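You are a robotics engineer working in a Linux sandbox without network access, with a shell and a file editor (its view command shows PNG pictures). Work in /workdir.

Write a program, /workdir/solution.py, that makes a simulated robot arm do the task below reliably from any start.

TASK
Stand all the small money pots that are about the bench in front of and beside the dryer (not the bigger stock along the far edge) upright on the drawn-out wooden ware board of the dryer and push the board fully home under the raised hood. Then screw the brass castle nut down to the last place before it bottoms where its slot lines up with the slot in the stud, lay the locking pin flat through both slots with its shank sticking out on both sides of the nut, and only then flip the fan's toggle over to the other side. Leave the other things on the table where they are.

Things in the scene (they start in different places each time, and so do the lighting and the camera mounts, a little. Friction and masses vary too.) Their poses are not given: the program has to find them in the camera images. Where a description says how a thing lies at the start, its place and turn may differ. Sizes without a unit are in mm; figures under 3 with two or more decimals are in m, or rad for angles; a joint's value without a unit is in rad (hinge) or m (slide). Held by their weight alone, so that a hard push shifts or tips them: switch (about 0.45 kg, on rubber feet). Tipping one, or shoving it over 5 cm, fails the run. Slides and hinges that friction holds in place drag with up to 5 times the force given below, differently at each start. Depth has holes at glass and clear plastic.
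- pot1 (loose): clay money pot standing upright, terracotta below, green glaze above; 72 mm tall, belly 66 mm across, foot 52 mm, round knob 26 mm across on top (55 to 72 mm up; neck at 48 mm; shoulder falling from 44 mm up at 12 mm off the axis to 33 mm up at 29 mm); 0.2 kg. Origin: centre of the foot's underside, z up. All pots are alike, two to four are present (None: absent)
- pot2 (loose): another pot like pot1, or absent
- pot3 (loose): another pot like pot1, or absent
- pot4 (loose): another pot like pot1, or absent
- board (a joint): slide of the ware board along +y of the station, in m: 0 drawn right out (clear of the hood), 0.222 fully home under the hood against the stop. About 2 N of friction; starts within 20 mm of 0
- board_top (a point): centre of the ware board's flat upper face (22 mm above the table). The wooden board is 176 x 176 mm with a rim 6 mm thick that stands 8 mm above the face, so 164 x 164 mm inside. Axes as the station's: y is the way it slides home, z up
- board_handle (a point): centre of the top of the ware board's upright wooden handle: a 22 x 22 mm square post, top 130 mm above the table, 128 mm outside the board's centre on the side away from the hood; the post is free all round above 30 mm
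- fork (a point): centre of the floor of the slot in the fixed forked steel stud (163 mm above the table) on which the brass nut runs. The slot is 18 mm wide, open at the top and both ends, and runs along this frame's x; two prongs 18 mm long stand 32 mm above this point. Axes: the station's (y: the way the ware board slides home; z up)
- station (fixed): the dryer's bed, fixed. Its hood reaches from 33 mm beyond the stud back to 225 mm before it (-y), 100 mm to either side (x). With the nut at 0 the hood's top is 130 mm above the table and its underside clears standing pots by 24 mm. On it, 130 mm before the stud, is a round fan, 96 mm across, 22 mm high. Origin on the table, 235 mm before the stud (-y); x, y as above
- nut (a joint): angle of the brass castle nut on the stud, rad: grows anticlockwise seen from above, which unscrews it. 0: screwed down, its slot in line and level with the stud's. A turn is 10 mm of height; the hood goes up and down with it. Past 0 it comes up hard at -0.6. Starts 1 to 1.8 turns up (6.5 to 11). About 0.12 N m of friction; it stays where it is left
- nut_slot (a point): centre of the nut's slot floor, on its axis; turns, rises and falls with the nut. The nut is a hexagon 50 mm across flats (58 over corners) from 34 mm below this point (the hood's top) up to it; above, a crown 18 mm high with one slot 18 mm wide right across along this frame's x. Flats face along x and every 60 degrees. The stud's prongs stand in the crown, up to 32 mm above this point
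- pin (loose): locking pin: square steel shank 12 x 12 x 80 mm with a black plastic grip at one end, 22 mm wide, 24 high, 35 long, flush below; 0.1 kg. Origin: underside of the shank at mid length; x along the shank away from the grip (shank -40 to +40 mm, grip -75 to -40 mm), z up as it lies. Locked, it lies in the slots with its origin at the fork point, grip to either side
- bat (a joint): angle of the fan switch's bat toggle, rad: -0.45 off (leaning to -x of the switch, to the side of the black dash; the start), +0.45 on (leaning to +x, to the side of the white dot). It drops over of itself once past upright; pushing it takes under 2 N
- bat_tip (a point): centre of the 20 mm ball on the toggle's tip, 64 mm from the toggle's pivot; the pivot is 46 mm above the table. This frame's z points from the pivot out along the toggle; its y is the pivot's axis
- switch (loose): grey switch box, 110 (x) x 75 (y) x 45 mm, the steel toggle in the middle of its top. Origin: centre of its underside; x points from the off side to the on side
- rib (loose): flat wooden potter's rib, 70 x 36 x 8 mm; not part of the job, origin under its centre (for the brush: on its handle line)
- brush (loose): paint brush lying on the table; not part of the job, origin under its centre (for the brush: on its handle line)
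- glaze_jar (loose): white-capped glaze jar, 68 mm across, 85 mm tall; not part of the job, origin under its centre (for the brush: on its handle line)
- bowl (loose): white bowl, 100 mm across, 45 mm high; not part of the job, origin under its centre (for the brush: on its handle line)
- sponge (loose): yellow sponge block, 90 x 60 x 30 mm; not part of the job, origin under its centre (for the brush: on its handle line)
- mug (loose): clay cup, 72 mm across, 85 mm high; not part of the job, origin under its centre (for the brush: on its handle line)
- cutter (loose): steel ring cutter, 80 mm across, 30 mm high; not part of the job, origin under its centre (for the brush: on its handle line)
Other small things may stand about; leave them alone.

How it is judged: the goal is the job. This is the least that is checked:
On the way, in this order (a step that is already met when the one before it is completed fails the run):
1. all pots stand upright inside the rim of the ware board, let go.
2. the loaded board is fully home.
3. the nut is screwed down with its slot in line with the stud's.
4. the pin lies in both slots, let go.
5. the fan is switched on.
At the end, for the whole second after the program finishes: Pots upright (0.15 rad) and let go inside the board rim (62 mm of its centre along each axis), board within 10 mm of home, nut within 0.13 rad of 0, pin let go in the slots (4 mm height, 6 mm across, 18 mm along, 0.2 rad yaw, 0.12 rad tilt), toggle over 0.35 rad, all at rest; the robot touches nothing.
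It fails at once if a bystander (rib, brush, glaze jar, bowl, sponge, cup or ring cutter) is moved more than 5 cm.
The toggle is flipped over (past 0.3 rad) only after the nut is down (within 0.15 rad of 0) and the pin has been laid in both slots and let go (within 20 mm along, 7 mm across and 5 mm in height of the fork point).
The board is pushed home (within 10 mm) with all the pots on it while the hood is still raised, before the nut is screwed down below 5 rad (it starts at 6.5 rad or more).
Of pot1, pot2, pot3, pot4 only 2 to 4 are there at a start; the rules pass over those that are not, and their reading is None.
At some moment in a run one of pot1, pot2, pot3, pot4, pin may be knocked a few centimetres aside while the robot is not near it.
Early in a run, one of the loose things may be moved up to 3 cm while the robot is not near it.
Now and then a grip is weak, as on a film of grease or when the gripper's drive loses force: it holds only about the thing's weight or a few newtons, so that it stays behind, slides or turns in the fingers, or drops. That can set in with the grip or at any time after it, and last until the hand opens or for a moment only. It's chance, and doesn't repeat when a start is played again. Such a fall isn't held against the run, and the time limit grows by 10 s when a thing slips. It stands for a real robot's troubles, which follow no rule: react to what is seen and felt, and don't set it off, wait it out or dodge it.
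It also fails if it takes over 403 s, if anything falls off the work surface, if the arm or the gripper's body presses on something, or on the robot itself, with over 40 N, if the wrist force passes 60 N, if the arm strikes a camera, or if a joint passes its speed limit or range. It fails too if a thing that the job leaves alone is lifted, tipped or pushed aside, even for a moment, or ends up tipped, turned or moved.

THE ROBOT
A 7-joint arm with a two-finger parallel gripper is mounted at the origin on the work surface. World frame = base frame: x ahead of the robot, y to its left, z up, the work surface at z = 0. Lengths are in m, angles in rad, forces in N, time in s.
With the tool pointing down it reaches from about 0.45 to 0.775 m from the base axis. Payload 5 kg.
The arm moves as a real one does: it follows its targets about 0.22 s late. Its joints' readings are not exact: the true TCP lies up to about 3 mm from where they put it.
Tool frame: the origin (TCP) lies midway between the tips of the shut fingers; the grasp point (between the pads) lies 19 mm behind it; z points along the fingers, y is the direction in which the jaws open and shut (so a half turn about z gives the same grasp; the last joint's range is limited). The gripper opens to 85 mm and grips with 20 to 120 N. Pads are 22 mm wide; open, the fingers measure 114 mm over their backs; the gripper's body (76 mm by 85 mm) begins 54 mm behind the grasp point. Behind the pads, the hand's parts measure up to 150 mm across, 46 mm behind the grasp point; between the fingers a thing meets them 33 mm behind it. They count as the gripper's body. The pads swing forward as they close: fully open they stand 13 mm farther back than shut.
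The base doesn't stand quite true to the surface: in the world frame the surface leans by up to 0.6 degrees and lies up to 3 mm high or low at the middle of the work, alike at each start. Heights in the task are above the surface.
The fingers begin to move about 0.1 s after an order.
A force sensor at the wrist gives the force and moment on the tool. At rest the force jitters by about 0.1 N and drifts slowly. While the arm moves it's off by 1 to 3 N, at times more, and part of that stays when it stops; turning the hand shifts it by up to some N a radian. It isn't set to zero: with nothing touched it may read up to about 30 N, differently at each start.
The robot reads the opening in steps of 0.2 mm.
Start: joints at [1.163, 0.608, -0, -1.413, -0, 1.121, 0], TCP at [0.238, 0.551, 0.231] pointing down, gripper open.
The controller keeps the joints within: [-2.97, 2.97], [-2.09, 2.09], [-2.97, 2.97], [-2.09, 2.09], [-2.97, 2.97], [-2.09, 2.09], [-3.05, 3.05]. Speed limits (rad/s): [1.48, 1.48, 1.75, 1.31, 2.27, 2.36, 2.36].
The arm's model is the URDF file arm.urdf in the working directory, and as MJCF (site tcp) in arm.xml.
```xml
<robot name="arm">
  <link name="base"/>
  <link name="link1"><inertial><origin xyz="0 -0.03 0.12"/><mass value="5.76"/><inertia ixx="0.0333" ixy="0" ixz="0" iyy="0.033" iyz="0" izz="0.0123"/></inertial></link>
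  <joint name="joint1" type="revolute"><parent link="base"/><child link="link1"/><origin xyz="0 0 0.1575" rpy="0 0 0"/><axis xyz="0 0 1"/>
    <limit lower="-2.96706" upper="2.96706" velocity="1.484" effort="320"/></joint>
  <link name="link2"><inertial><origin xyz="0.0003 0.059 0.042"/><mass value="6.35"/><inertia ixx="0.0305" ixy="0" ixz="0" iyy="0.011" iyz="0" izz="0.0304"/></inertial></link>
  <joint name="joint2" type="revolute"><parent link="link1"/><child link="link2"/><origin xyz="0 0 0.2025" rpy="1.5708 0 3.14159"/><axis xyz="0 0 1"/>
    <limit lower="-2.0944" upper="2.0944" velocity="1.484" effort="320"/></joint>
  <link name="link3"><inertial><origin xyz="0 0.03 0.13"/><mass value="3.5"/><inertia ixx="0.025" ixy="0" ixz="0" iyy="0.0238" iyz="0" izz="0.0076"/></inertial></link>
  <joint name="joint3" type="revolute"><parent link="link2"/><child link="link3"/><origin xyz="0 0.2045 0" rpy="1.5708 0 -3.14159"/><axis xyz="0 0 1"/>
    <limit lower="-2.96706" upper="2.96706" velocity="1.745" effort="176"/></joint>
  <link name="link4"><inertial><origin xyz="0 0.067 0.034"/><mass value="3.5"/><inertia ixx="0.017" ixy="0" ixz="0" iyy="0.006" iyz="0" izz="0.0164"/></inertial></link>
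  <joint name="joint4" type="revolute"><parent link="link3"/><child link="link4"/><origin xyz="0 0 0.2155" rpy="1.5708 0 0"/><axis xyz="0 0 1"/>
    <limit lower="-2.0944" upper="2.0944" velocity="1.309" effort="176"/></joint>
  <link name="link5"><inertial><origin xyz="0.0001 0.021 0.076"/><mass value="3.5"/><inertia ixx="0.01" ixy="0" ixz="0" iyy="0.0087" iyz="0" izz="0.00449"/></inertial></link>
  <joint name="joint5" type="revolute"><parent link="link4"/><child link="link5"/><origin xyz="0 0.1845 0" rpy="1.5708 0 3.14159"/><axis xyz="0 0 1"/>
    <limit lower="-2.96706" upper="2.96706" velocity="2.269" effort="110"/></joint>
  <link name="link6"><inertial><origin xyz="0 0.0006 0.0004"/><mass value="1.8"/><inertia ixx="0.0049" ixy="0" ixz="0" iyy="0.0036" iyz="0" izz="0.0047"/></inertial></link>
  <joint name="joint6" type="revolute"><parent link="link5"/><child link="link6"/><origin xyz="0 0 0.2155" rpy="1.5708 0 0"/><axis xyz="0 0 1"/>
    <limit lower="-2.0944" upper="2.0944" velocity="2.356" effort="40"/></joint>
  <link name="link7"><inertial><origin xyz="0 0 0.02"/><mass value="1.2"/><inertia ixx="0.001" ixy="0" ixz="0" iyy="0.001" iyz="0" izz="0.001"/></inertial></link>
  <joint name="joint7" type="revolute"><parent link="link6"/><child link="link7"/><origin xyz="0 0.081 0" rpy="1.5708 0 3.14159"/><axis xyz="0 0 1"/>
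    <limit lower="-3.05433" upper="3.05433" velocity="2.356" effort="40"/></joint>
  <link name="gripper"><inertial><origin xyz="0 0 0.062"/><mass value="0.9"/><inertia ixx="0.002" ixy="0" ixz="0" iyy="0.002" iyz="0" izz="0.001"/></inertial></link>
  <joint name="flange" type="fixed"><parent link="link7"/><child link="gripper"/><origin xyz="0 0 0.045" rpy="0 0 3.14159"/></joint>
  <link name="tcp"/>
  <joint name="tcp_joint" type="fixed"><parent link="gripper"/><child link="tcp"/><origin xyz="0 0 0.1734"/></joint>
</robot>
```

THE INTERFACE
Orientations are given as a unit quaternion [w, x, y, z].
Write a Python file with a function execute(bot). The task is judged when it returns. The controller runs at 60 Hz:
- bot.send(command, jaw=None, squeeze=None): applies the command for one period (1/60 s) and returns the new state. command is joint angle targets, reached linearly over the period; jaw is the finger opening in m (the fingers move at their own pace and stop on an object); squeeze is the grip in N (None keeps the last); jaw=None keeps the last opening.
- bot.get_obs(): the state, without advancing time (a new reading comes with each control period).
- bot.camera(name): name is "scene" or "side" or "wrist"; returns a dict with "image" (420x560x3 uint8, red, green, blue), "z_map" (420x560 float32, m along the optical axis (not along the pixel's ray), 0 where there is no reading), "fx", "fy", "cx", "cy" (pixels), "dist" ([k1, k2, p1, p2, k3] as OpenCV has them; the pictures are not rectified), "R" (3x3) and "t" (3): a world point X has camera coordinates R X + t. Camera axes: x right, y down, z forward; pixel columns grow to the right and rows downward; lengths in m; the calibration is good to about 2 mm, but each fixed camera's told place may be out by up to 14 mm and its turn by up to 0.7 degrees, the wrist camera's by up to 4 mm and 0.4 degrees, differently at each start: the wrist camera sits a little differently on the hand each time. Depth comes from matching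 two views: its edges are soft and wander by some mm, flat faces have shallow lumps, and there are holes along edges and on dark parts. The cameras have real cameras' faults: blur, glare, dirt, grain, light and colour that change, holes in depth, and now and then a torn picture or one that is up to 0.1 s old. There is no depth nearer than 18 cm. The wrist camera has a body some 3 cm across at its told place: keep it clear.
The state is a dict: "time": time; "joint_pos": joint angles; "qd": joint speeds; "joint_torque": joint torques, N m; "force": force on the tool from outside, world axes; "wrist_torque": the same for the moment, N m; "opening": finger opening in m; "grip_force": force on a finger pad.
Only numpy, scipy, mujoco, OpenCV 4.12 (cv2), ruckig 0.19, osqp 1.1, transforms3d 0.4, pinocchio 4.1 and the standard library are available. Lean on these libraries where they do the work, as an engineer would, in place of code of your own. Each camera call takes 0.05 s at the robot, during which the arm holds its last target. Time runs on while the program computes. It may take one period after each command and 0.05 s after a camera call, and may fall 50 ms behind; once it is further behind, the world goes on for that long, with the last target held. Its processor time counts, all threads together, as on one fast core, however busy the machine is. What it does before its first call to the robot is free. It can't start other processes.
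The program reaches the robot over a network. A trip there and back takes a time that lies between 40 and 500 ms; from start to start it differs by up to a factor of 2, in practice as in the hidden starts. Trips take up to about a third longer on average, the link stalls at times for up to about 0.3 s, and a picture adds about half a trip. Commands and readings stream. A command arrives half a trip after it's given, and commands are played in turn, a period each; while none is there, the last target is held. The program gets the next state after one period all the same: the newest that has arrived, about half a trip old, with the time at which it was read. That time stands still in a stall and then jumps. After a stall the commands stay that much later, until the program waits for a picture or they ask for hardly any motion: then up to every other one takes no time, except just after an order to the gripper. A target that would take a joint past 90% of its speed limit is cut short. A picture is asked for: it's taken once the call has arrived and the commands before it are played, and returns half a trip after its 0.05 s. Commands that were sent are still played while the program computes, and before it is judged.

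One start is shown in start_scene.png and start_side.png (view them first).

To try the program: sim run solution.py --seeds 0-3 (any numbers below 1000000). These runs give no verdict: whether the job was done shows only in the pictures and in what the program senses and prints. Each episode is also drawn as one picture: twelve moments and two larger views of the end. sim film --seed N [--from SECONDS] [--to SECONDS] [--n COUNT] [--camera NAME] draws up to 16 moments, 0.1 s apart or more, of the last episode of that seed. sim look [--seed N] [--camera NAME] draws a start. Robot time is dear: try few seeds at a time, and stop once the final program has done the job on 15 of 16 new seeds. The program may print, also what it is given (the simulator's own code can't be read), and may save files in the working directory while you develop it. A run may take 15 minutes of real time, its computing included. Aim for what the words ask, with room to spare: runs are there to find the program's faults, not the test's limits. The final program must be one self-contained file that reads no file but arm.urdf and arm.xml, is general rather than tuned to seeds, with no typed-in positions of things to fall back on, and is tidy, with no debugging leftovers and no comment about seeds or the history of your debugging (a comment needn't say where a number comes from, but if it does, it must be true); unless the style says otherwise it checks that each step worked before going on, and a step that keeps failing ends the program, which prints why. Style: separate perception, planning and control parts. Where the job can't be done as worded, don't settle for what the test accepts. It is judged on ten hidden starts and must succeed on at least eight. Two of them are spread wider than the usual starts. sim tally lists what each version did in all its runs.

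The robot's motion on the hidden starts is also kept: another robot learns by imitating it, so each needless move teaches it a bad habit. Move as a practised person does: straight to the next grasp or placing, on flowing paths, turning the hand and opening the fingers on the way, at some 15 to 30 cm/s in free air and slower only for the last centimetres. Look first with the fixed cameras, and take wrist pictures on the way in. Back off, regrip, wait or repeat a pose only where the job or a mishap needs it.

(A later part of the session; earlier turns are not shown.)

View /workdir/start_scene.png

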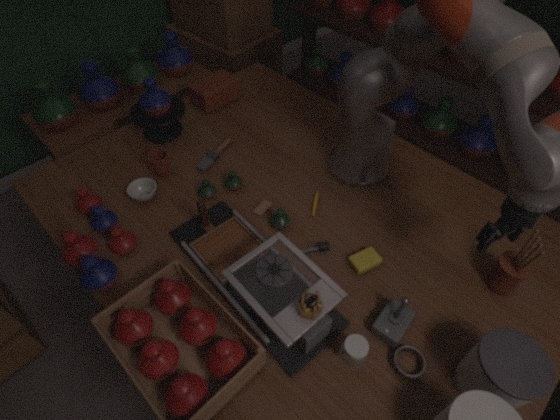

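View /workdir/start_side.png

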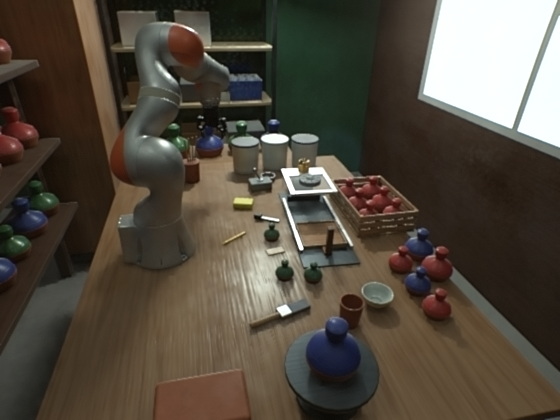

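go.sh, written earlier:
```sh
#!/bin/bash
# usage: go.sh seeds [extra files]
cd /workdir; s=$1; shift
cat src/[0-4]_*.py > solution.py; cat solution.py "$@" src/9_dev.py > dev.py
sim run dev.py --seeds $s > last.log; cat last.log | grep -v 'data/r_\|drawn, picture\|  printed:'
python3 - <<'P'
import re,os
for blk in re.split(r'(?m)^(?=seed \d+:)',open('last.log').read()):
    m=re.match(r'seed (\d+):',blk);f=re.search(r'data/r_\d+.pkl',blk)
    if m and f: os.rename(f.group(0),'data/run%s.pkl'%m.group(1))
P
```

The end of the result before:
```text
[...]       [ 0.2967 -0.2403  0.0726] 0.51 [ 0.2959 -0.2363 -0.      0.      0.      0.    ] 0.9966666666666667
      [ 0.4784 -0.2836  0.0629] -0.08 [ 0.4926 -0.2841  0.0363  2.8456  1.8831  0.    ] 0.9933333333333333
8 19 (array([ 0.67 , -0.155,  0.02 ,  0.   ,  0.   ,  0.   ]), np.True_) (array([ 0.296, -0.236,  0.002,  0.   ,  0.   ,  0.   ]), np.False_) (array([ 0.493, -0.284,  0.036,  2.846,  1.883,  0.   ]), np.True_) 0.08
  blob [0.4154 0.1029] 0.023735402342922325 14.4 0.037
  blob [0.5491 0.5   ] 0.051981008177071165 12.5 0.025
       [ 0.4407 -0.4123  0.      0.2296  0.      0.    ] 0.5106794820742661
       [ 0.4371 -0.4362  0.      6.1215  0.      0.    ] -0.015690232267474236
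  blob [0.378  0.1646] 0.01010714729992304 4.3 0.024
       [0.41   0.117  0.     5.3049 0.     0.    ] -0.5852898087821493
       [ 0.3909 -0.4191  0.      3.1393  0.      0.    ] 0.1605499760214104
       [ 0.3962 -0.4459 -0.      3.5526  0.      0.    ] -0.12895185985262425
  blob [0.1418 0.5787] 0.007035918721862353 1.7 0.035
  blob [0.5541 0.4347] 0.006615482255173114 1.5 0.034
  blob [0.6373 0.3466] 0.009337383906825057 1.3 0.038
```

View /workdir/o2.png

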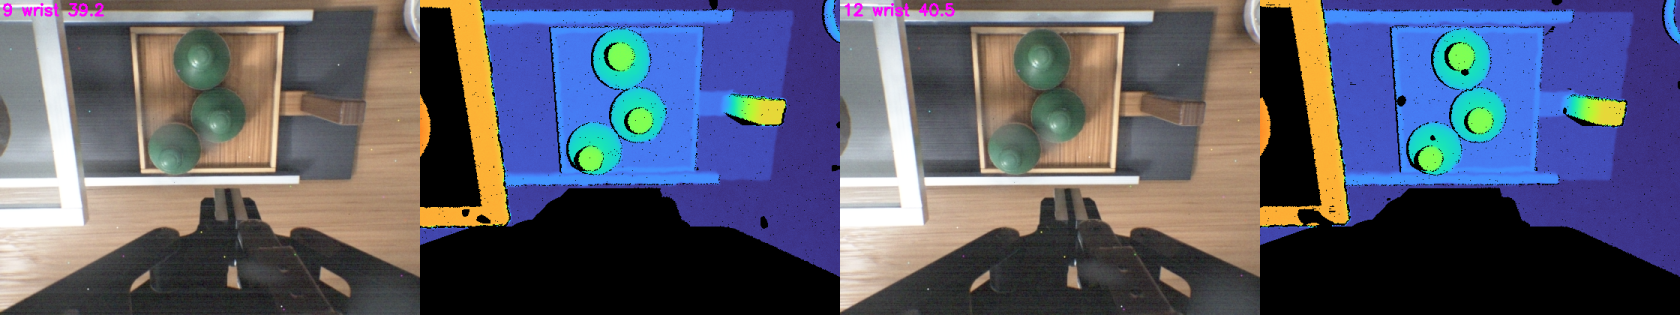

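```bash
cd /workdir && wc -l src/* && cat src/0_head.py src/1_perc.py | head -420
```

```bash
cd /workdir && cat src/0_head.py src/1_perc.py | tail -n +421
```

```bash
cd /workdir && cat src/2_plan.py src/3_ctrl.py
```

```bash
cd /workdir && head -c 29000 src/4_job.py
```

```bash
cd /workdir && tail -c +29001 src/4_job.py; cat src/9_dev.py go.sh ed.py rp.py inj_pot.py plot.py pics.py; sim tally
```

```text
  104 src/0_head.py
  556 src/1_perc.py
  520 src/2_plan.py
  196 src/3_ctrl.py
  555 src/4_job.py
   21 src/9_dev.py
 1952 total
"""Load the pottery dryer, lock its hood down and switch its fan on.

The file has four parts: perception (pictures to poses), planning (poses to
clear paths), control (paths to joint targets) and the job, which ties them
together and checks each step.  Lengths are in m and angles in rad.

A pose is [x, y, z, yaw, pitch, roll].  For the hand, zero pitch and roll mean
pointing straight down, yaw is the heading of the side that carries the wrist
camera, and a positive pitch leans the wrist towards that side.
"""
import itertools
import os
from collections import deque
from dataclasses import dataclass, field, replace

import cv2
import mujoco
import numpy as np
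import ruckig
from scipy import ndimage
from scipy.interpolate import CubicSpline
from scipy.optimize import least_squares
from scipy.spatial.transform import Rotation

cv2.setNumThreads(1)

# Pots.  The profile is (radius, height), from the foot's centre round to the top.
POT_PROFILE = np.array([(0, 0), (26, 0), (31, 10), (33, 20), (32, 27), (29, 33), (12, 44), (9, 48),
                        (11, 54), (13, 60), (13, 66), (10, 70.5), (5, 72), (0, 72)]) * 1e-3
POT_RADIUS = 0.033
KNOB_HEIGHT = 0.0635
KNOB_WIDTH = 0.026

# The dryer, in the station's axes with the origin on the table under the stud.
BOARD_FACE = 0.022
BOARD_HOME = -0.133
BOARD_TRAVEL = 0.222
RAIL_TOP = 0.032
HANDLE_OFFSET = 0.128
HANDLE_HALF = 0.011
HANDLE_TOP = 0.130
HOOD_TOP = 0.130
FORK_FLOOR = 0.163
NUT_FLATS = 0.050
NUT_LEAD = 0.010 / (2 * np.pi)
SIXTH = np.pi / 3

# The pin and the switch, in their own frames.
PIN_GRIP = np.array([-0.0575, 0.0, 0.012])
PIN_GRIP_WIDTH = 0.022
SWITCH_TOP = 0.045
BAT_PIVOT = 0.046
BAT_LENGTH = 0.064
BAT_THROW = 0.45
BALL_RADIUS = 0.010

# The hand.
JAW_OPEN = 0.085
PAD_HALF = 0.011


class StepFailed(Exception):
    """A step of the job cannot be done; the message says why."""


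def wrap(angle, period=2 * np.pi):
    return (angle + period / 2) % period - period / 2


def heading(yaw):
    return np.array([np.cos(yaw), np.sin(yaw), 0.0])


def rotation(pose):
    """Rotation matrix of one pose, or of each in an array of poses."""
    return Rotation.from_euler("ZYX", np.asarray(pose)[..., 3:6]).as_matrix()


def to_local(pose, points):
    return (points - pose[:3]) @ rotation(pose)


def to_world(pose, points):
    return np.asarray(points) @ rotation(pose).T + pose[:3]


def make_pose(position, yaw=0.0, pitch=0.0, roll=0.0):
    return np.array([*position, yaw, pitch, roll], float)


def raised(pose, height):
    return pose + [0, 0, height, 0, 0, 0]


def apart(a, b):
    """Distance between two places, seen from above."""
    return np.linalg.norm(np.asarray(a)[..., :2] - np.asarray(b)[..., :2], axis=-1)


def ring(radius, height, count, centre=(0.0, 0.0)):
    angles = np.arange(count) * 2 * np.pi / count
    return np.c_[centre[0] + radius * np.cos(angles), centre[1] + radius * np.sin(angles), np.full(count, height)]


# =============================================================================
# Perception
# =============================================================================

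def camera_matrix(shot):
    return np.array([[shot["fx"], 0, shot["cx"]], [0, shot["fy"], shot["cy"]], [0, 0, 1.0]])


def project(shot, points):
    return cv2.projectPoints(np.asarray(points, float), cv2.Rodrigues(np.asarray(shot["R"]))[0],
                             np.asarray(shot["t"]), camera_matrix(shot), np.asarray(shot["dist"]))[0][:, 0]


_RAYS = {}


def pixel_rays(shot):
    """The undistorted ray of each pixel, at unit depth."""
    key = (shot["fx"], shot["cx"], shot["cy"])
    if key not in _RAYS:
        rows, cols = shot["z_map"].shape
        pixels = np.dstack(np.meshgrid(np.arange(cols), np.arange(rows))).astype(np.float32)
        flat = cv2.undistortPoints(pixels.reshape(-1, 1, 2), camera_matrix(shot), np.asarray(shot["dist"]))
        _RAYS[key] = np.dstack([flat.reshape(rows, cols, 2), np.ones((rows, cols), np.float32)])
    return _RAYS[key]


# Three edges of a fully open fingertip's outline as the wrist camera sees it, in the tool frame.
FINGERTIP_EDGES = np.array([[(10.2, 49.5, -15.6), (10.2, 43.6, -15.6)],
                            [(7.4, 42.66, -15.6), (-5.9, 42.66, -14.9)],
                            [(-8.8, 42.66, -17.7), (-11.5, 42.66, -30.3)]]) * 1e-3
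FINGER_ROW = 255        # the fingers hide the wrist picture below about this row


def wrist_mount_error(shot, tcp, tool):
    """How far the wrist camera sits from its told place, in tool axes.

    It is found from where the open fingertips appear.  None if they are not seen clearly.
    """
    picture = cv2.GaussianBlur(np.log(shot["image"].astype(np.float32) + 25), (0, 0), 1.0)
    slopes = [cv2.Sobel(picture, -1, dx, 1 - dx) / 8 for dx in (1, 0)]

    def contrast(outline, normals, shifts):
        at = (outline[None] + shifts[:, None]).astype(np.float32)
        gx, gy = (cv2.remap(s, at[..., 0], at[..., 1], cv2.INTER_LINEAR) for s in slopes)
        across = gx * normals[:, :1] + gy * normals[:, 1:]
        return np.sqrt(np.linalg.norm(across, axis=2)).mean(axis=1)

    tips, seen = [], []
    for side in (-1, 1):
        edges = FINGERTIP_EDGES * [1, side, 1]
        outline, normals = [], []
        for a, b in project(shot, edges.reshape(-1, 3) @ tool.T + tcp).reshape(-1, 2, 2):
            length = np.linalg.norm(b - a)
            outline += list(np.linspace(a, b, int(length / 2)))
            normals += [((b - a)[1] / length, (a - b)[0] / length)] * int(length / 2)
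        outline, normals = np.array(outline), np.array(normals, np.float32)
        coarse = np.mgrid[-20:21, -20:21].reshape(2, -1).T.astype(float)
        scores = contrast(outline, normals, coarse)
        if scores.max() < 2.2 * np.median(scores):
            return None
        fine = coarse[scores.argmax()] + 0.2 * np.mgrid[-5:6, -5:6].reshape(2, -1).T
        tips.append(edges[1].mean(axis=0) @ tool.T + tcp)
        seen.append(project(shot, [tips[-1]])[0] + fine[contrast(outline, normals, fine).argmax()])
    fit = least_squares(lambda e: (project(shot, np.array(tips) - tool @ e) - seen).ravel(), np.zeros(3))
    return fit.x if np.abs(fit.fun).max() < 2 and np.linalg.norm(fit.x) < 0.009 else None


class View:
    """One picture as points: world x and y, and height above the table."""

    def __init__(self, shot, shift=np.zeros(3), fixed=False):
        depth = shot["z_map"]
        turn = np.asarray(shot["R"])
        self.eye = -turn.T @ shot["t"] + shift
        self.shot = dict(shot, t=-turn @ self.eye)
        self.fixed, self.noise = fixed, 0.004 if fixed else 0.001
        self.valid = depth > 0
        points = (pixel_rays(shot) * depth[..., None]) @ turn.astype(np.float32) + self.eye.astype(np.float32)
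        self.plane = self._fit_table(points[::4, ::4][self.valid[::4, ::4]], 0.004 if fixed else 0.002)
        if fixed:
            # Most of the lean that a fixed camera sees is the error in its own told turn.
            normal = np.array([-self.plane[0], -self.plane[1], 1.0])
            points[..., :2] += (points[..., 2:] - self.eye[2]) * -normal[:2].astype(np.float32)
            self.plane = self._fit_table(points[::4, ::4][self.valid[::4, ::4]], 0.004)
        points[..., 2] -= points[..., :2] @ self.plane[:2].astype(np.float32) + self.plane[2]
        self.points, self.height = points, points[..., 2]
        if fixed:
            self.plane = np.zeros(3)    # the table is nearer to z = 0 than a fixed camera can tell
        self.area = (depth / shot["fx"]) ** 2

        kernel = np.ones((3, 3), np.uint8)
        step = cv2.dilate(depth, kernel) - cv2.erode(np.where(self.valid, depth, np.float32(9)), kernel)
        self.solid = self.valid & (step < 0.03 * depth)
        self.near_edge = cv2.dilate((~self.valid | (step > 0.012 * depth)).astype(np.uint8),
                                    np.ones((7, 7), np.uint8)) > 0

        colour = np.log(cv2.GaussianBlur(shot["image"].astype(np.float32), (0, 0), 1.0) + 5)
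        bare = (self.valid & (np.abs(self.height) < 0.004))[::4, ::4]
        wood = np.median(colour[::4, ::4][bare], axis=0) if bare.any() else colour.mean(axis=(0, 1))
        red, green, blue = cv2.split(colour - wood.astype(np.float32))
        # Colours are taken against the table's wood, which cancels the light's own colour.
        self.greenness = np.where(green - blue > -0.35, green - red, 0)
        self.wooden = np.abs(green - red) < 0.08
        self.grey = (green - red > 0.08) & (blue > green)
        self.shade = red

    @staticmethod
    def _fit_table(points, tolerance):
        """The table as z = a x + b y + c: the lowest wide, nearly level surface near z = 0."""
        reach = np.hypot(points[:, 0], points[:, 1])
        points = points[(np.abs(points[:, 2]) < 15 * tolerance) & (reach > 0.2) & (reach < 0.9)].astype(float)
        if len(points) < 100:
            return np.zeros(3)
        design = np.c_[points[:, :2], np.ones(len(points))]
        slopes = np.mgrid[-3:4, -3:4].reshape(2, -1).T * 2 * tolerance
        best = (0, None)
        for slope in slopes:
            level = points[::3, 2] - points[::3, :2] @ slope
            base = np.percentile(level, 15) + tolerance / 2
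            support = np.sum(np.abs(level - base) < tolerance) - 3 * np.sum(level < base - 1.5 * tolerance)
            if best[1] is None or support > best[0]:
                best = (support, np.r_[slope, base])
        plane = best[1]
        for _ in range(4):
            near = np.abs(design @ plane - points[:, 2]) < tolerance
            plane = np.linalg.lstsq(design[near], points[near, 2], rcond=None)[0]
        return plane

    def table_z(self, place):
        return float(self.plane[:2] @ place[:2] + self.plane[2])

    def band(self, low, high):
        return self.solid & (self.height > low) & (self.height < high)

    def around(self, place, radius):
        return (self.points[..., 0] - place[0]) ** 2 + (self.points[..., 1] - place[1]) ** 2 < radius ** 2

    def filled_points(self):
        """World points, with the holes in anything but wood filled in from the nearest reading on it."""
        known = self.solid & ~self.wooden
        distance, (rows, cols) = ndimage.distance_transform_edt(~known, return_indices=True)
        holes = ~self.valid & ~self.wooden & (distance < 14)
        holes[FINGER_ROW:] = False
        depth = np.where(holes, self.shot["z_map"][rows, cols], self.shot["z_map"])
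        use = holes | self.solid
        return (pixel_rays(self.shot)[use] * depth[use, None]) @ self.shot["R"] + self.eye

    def blobs(self, mask, cell):
        """The masked points, grouped where they touch seen from above: [(points, area seen)]."""
        mask = mask & self.around((0, 0), 0.9) & ~self.around((0, 0), 0.22)
        points, area = self.points[mask], self.area[mask]
        if len(points) == 0:
            return []
        index = ((points[:, :2] - points[:, :2].min(axis=0)) / cell).astype(int)
        grid = np.zeros(index.max(axis=0) + 1, np.uint8)
        grid[tuple(index.T)] = 1
        labels = cv2.connectedComponents(grid)[1][tuple(index.T)]
        areas = np.bincount(labels, area)
        return [(points[labels == k].astype(float), areas[k]) for k in np.argsort(-areas) if areas[k] > 5e-5]


# --- Shapes: signed distance from points in a thing's own frame to its surface.

def _prism(flat, along):
    return np.hypot(np.maximum(flat, 0), np.maximum(along, 0)) + np.minimum(np.maximum(flat, along), 0)


def _rectangle(x, y, half_x, half_y):
    return _prism(np.abs(x) - half_x, np.abs(y) - half_y)


def _span(z, low, high):
    return np.maximum(low - z, z - high)


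def _pot_table():
    """Signed distance to the pot's profile on a 0.5 mm grid of radius and height + 0.05."""
    inside = np.zeros((240, 360), np.uint8)
    mirrored = np.vstack([POT_PROFILE[1:-1], POT_PROFILE[-2:0:-1] * [-1, 1]])
    cv2.fillPoly(inside, [np.round((mirrored[:, ::-1] + [0.05, 0]) * 2000).astype(np.int32)], 1)
    distance = ndimage.distance_transform_edt(1 - inside) - ndimage.distance_transform_edt(inside)
    return ndimage.gaussian_filter(distance, 1.0, mode="nearest") / 2000


_POT_TABLE = _pot_table()


def pot_shape(p):
    index = [np.hypot(p[:, 0], p[:, 1]) * 2000, (p[:, 2] + 0.05) * 2000]
    return ndimage.map_coordinates(_POT_TABLE, index, order=1, mode="nearest")


def dryer_shape(p, board, lift):
    x, y, z = p.T
    frame = np.maximum(_rectangle(x, y + 0.096, 0.100, 0.129), -_rectangle(x, y + 0.1235, 0.082, 0.0835))
    rim = np.maximum(_rectangle(x, y - board, 0.088, 0.088), -_rectangle(x, y - board, 0.082, 0.082))
    top = HOOD_TOP + lift
    return np.min([
        _prism(frame, _span(z, top - 0.010, top)),
        _prism(np.hypot(x, y + 0.130) - 0.048, _span(z, top, top + 0.0215)),
        _prism(_rectangle(x, y - board, 0.088, 0.088), _span(z, 0.0, BOARD_FACE)),
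        _prism(rim, _span(z, 0.0, BOARD_FACE + 0.008)),
        _prism(_rectangle(x, y - board + HANDLE_OFFSET, HANDLE_HALF, HANDLE_HALF), _span(z, 0.0, HANDLE_TOP)),
        _prism(_rectangle(np.abs(x) - 0.0995, y + 0.243, 0.006, 0.212), _span(z, 0.0, RAIL_TOP))], axis=0)


def nut_shape(p):
    x, y, z = np.abs(p[:, 0]), np.abs(p[:, 1]), p[:, 2]
    hexagon = np.maximum(x, 0.5 * x + np.sin(SIXTH) * y) - NUT_FLATS / 2
    crown = np.minimum(_rectangle(x - 0.0185, y - 0.012, 0.0055, 0.003), _rectangle(x, y - 0.0183, 0.013, 0.003))
    return np.minimum(_prism(hexagon, _span(z, -0.034, 0.0)), _prism(crown, _span(z, -0.010, 0.018)))


def pin_shape(p):
    x, y, z = p.T
    return np.minimum(_prism(_rectangle(x, y, 0.040, 0.006), _span(z, 0.0, 0.012)),
                      _prism(_rectangle(x - PIN_GRIP[0], y, 0.0175, PIN_GRIP_WIDTH / 2), _span(z, 0.0, 0.024)))


def bat_tip(angle):
    return np.array([BAT_LENGTH * np.sin(angle), 0.0, BAT_PIVOT + BAT_LENGTH * np.cos(angle)])


def thin(points, count):
    return points[np.linspace(0, len(points) - 1, min(count, len(points))).astype(int)].astype(float)


def fit_shape(shape, points, starts, free, scales=(0.003, 0.001), refine=1):
    """Fit a shape to points; returns its parameters and the share of the points that lie on it.

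    Parameters are a pose followed by the shape's own; only those listed in `free` are varied.
    The `refine` best of the starts are refined, with a robust loss of shrinking scale.
    """
    def distances(parameters):
        return shape(to_local(parameters, points), *parameters[6:])

    def cost(parameters, scale):
        return np.log1p((distances(parameters) / scale) ** 2).sum()

    def refined(start):
        parameters = np.array(start, float)

        def residuals(values):
            parameters[free] = values
            return distances(parameters)

        units = np.where((np.array(free) >= 3) & (np.array(free) < 6), 0.02, 0.001)
        for scale in scales:
            parameters[free] = least_squares(residuals, parameters[free], loss="cauchy", f_scale=scale,
                                             x_scale=units, ftol=1e-3, gtol=None, max_nfev=15).x
        return parameters

    starts = sorted(starts, key=lambda s: cost(np.asarray(s, float), scales[0]))[:refine]
    best = min(map(refined, starts), key=lambda p: cost(p, scales[-1]))
    return best, float(np.mean(np.abs(distances(best)) < 2.5 * scales[-1]))


def outline(points):
    """Centre, length, width and heading of the smallest rectangle round points, seen from above."""
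    centre, (a, b), degrees = cv2.minAreaRect(points[:, :2].astype(np.float32))
    return np.array(centre), max(a, b), min(a, b), np.radians(degrees) + (np.pi / 2 if b > a else 0.0)


# --- The things of the job.  Poses that are handed on are in the world frame.

@dataclass
class Dryer:
    pose: np.ndarray    # the table under the stud, with the station's axes
    board: float        # y of the board's centre
    lift: float         # how far the hood is raised
    slope: np.ndarray = field(default_factory=lambda: np.zeros(2))

    @property
    def yaw(self):
        return self.pose[3]

    def point(self, x, y, height):
        place = to_world(self.pose, [x, y, height])
        place[2] += self.slope @ (place - self.pose[:3])[:2]
        return place

    def covers(self, points, margin=0.0):
        x, y = to_local(self.pose, points)[..., :2].T
        return (_rectangle(x, y + 0.235, 0.108, 0.300) < margin).T

    def holds(self, points, margin):
        """Which of a view's points are on the dryer itself."""
        local = to_local(self.pose * [1, 1, 0, 1, 1, 1], points)
        return (dryer_shape(local, self.board, self.lift) < margin) | (np.hypot(*local[:, :2].T) < 0.028 + margin)


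def fit_dryer(view, guess):
    """The dryer as this view shows it, or None.  A board that is out of sight keeps its guess."""
    mask = view.band(0.017, 0.185) & view.near_edge
    points = view.points[mask]
    x, y, z = to_local(guess.pose * [1, 1, 0, 1, 1, 1], points).T
    chosen = (_rectangle(x, y + 0.225, 0.110, 0.265) < 0.02) & (np.hypot(x, y) > 0.04)
    low, high = points[chosen & (z < 0.045)], points[chosen & (z > 0.1)]
    handle = points[chosen & (z > 0.08) & (np.hypot(x, y - guess.board + HANDLE_OFFSET) < 0.035) & (y < -0.235)]
    if np.sum(high[:, 2] > HOOD_TOP) < 200:
        return None
    free = [0, 1, 3, 7] + ([6] if len(handle) > 15 else [])
    points = np.vstack([thin(low, 300 if view.fixed else 700), thin(high, 900), thin(handle, 150)])
    lift = np.percentile(high[high[:, 2] > HOOD_TOP, 2], 40) - HOOD_TOP
    start = [*guess.pose[:2], 0, guess.yaw, 0, 0, guess.board, lift]
    fit, share = fit_shape(dryer_shape, points, [start], free, (0.012, 0.003) if view.fixed else (0.008, 0.001))
    if share < 0.55:
        return None
    return Dryer(make_pose([*fit[:2], view.table_z(fit)], fit[3]), fit[6], fit[7], view.plane[:2])


def find_dryer(view):
    """The dryer in a fixed camera's view: the hood's frame, with the nut at one end."""
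    for points, _ in view.blobs(view.band(0.125, 0.21), 0.008)[:8]:
        centre, length, width, along = outline(points)
```

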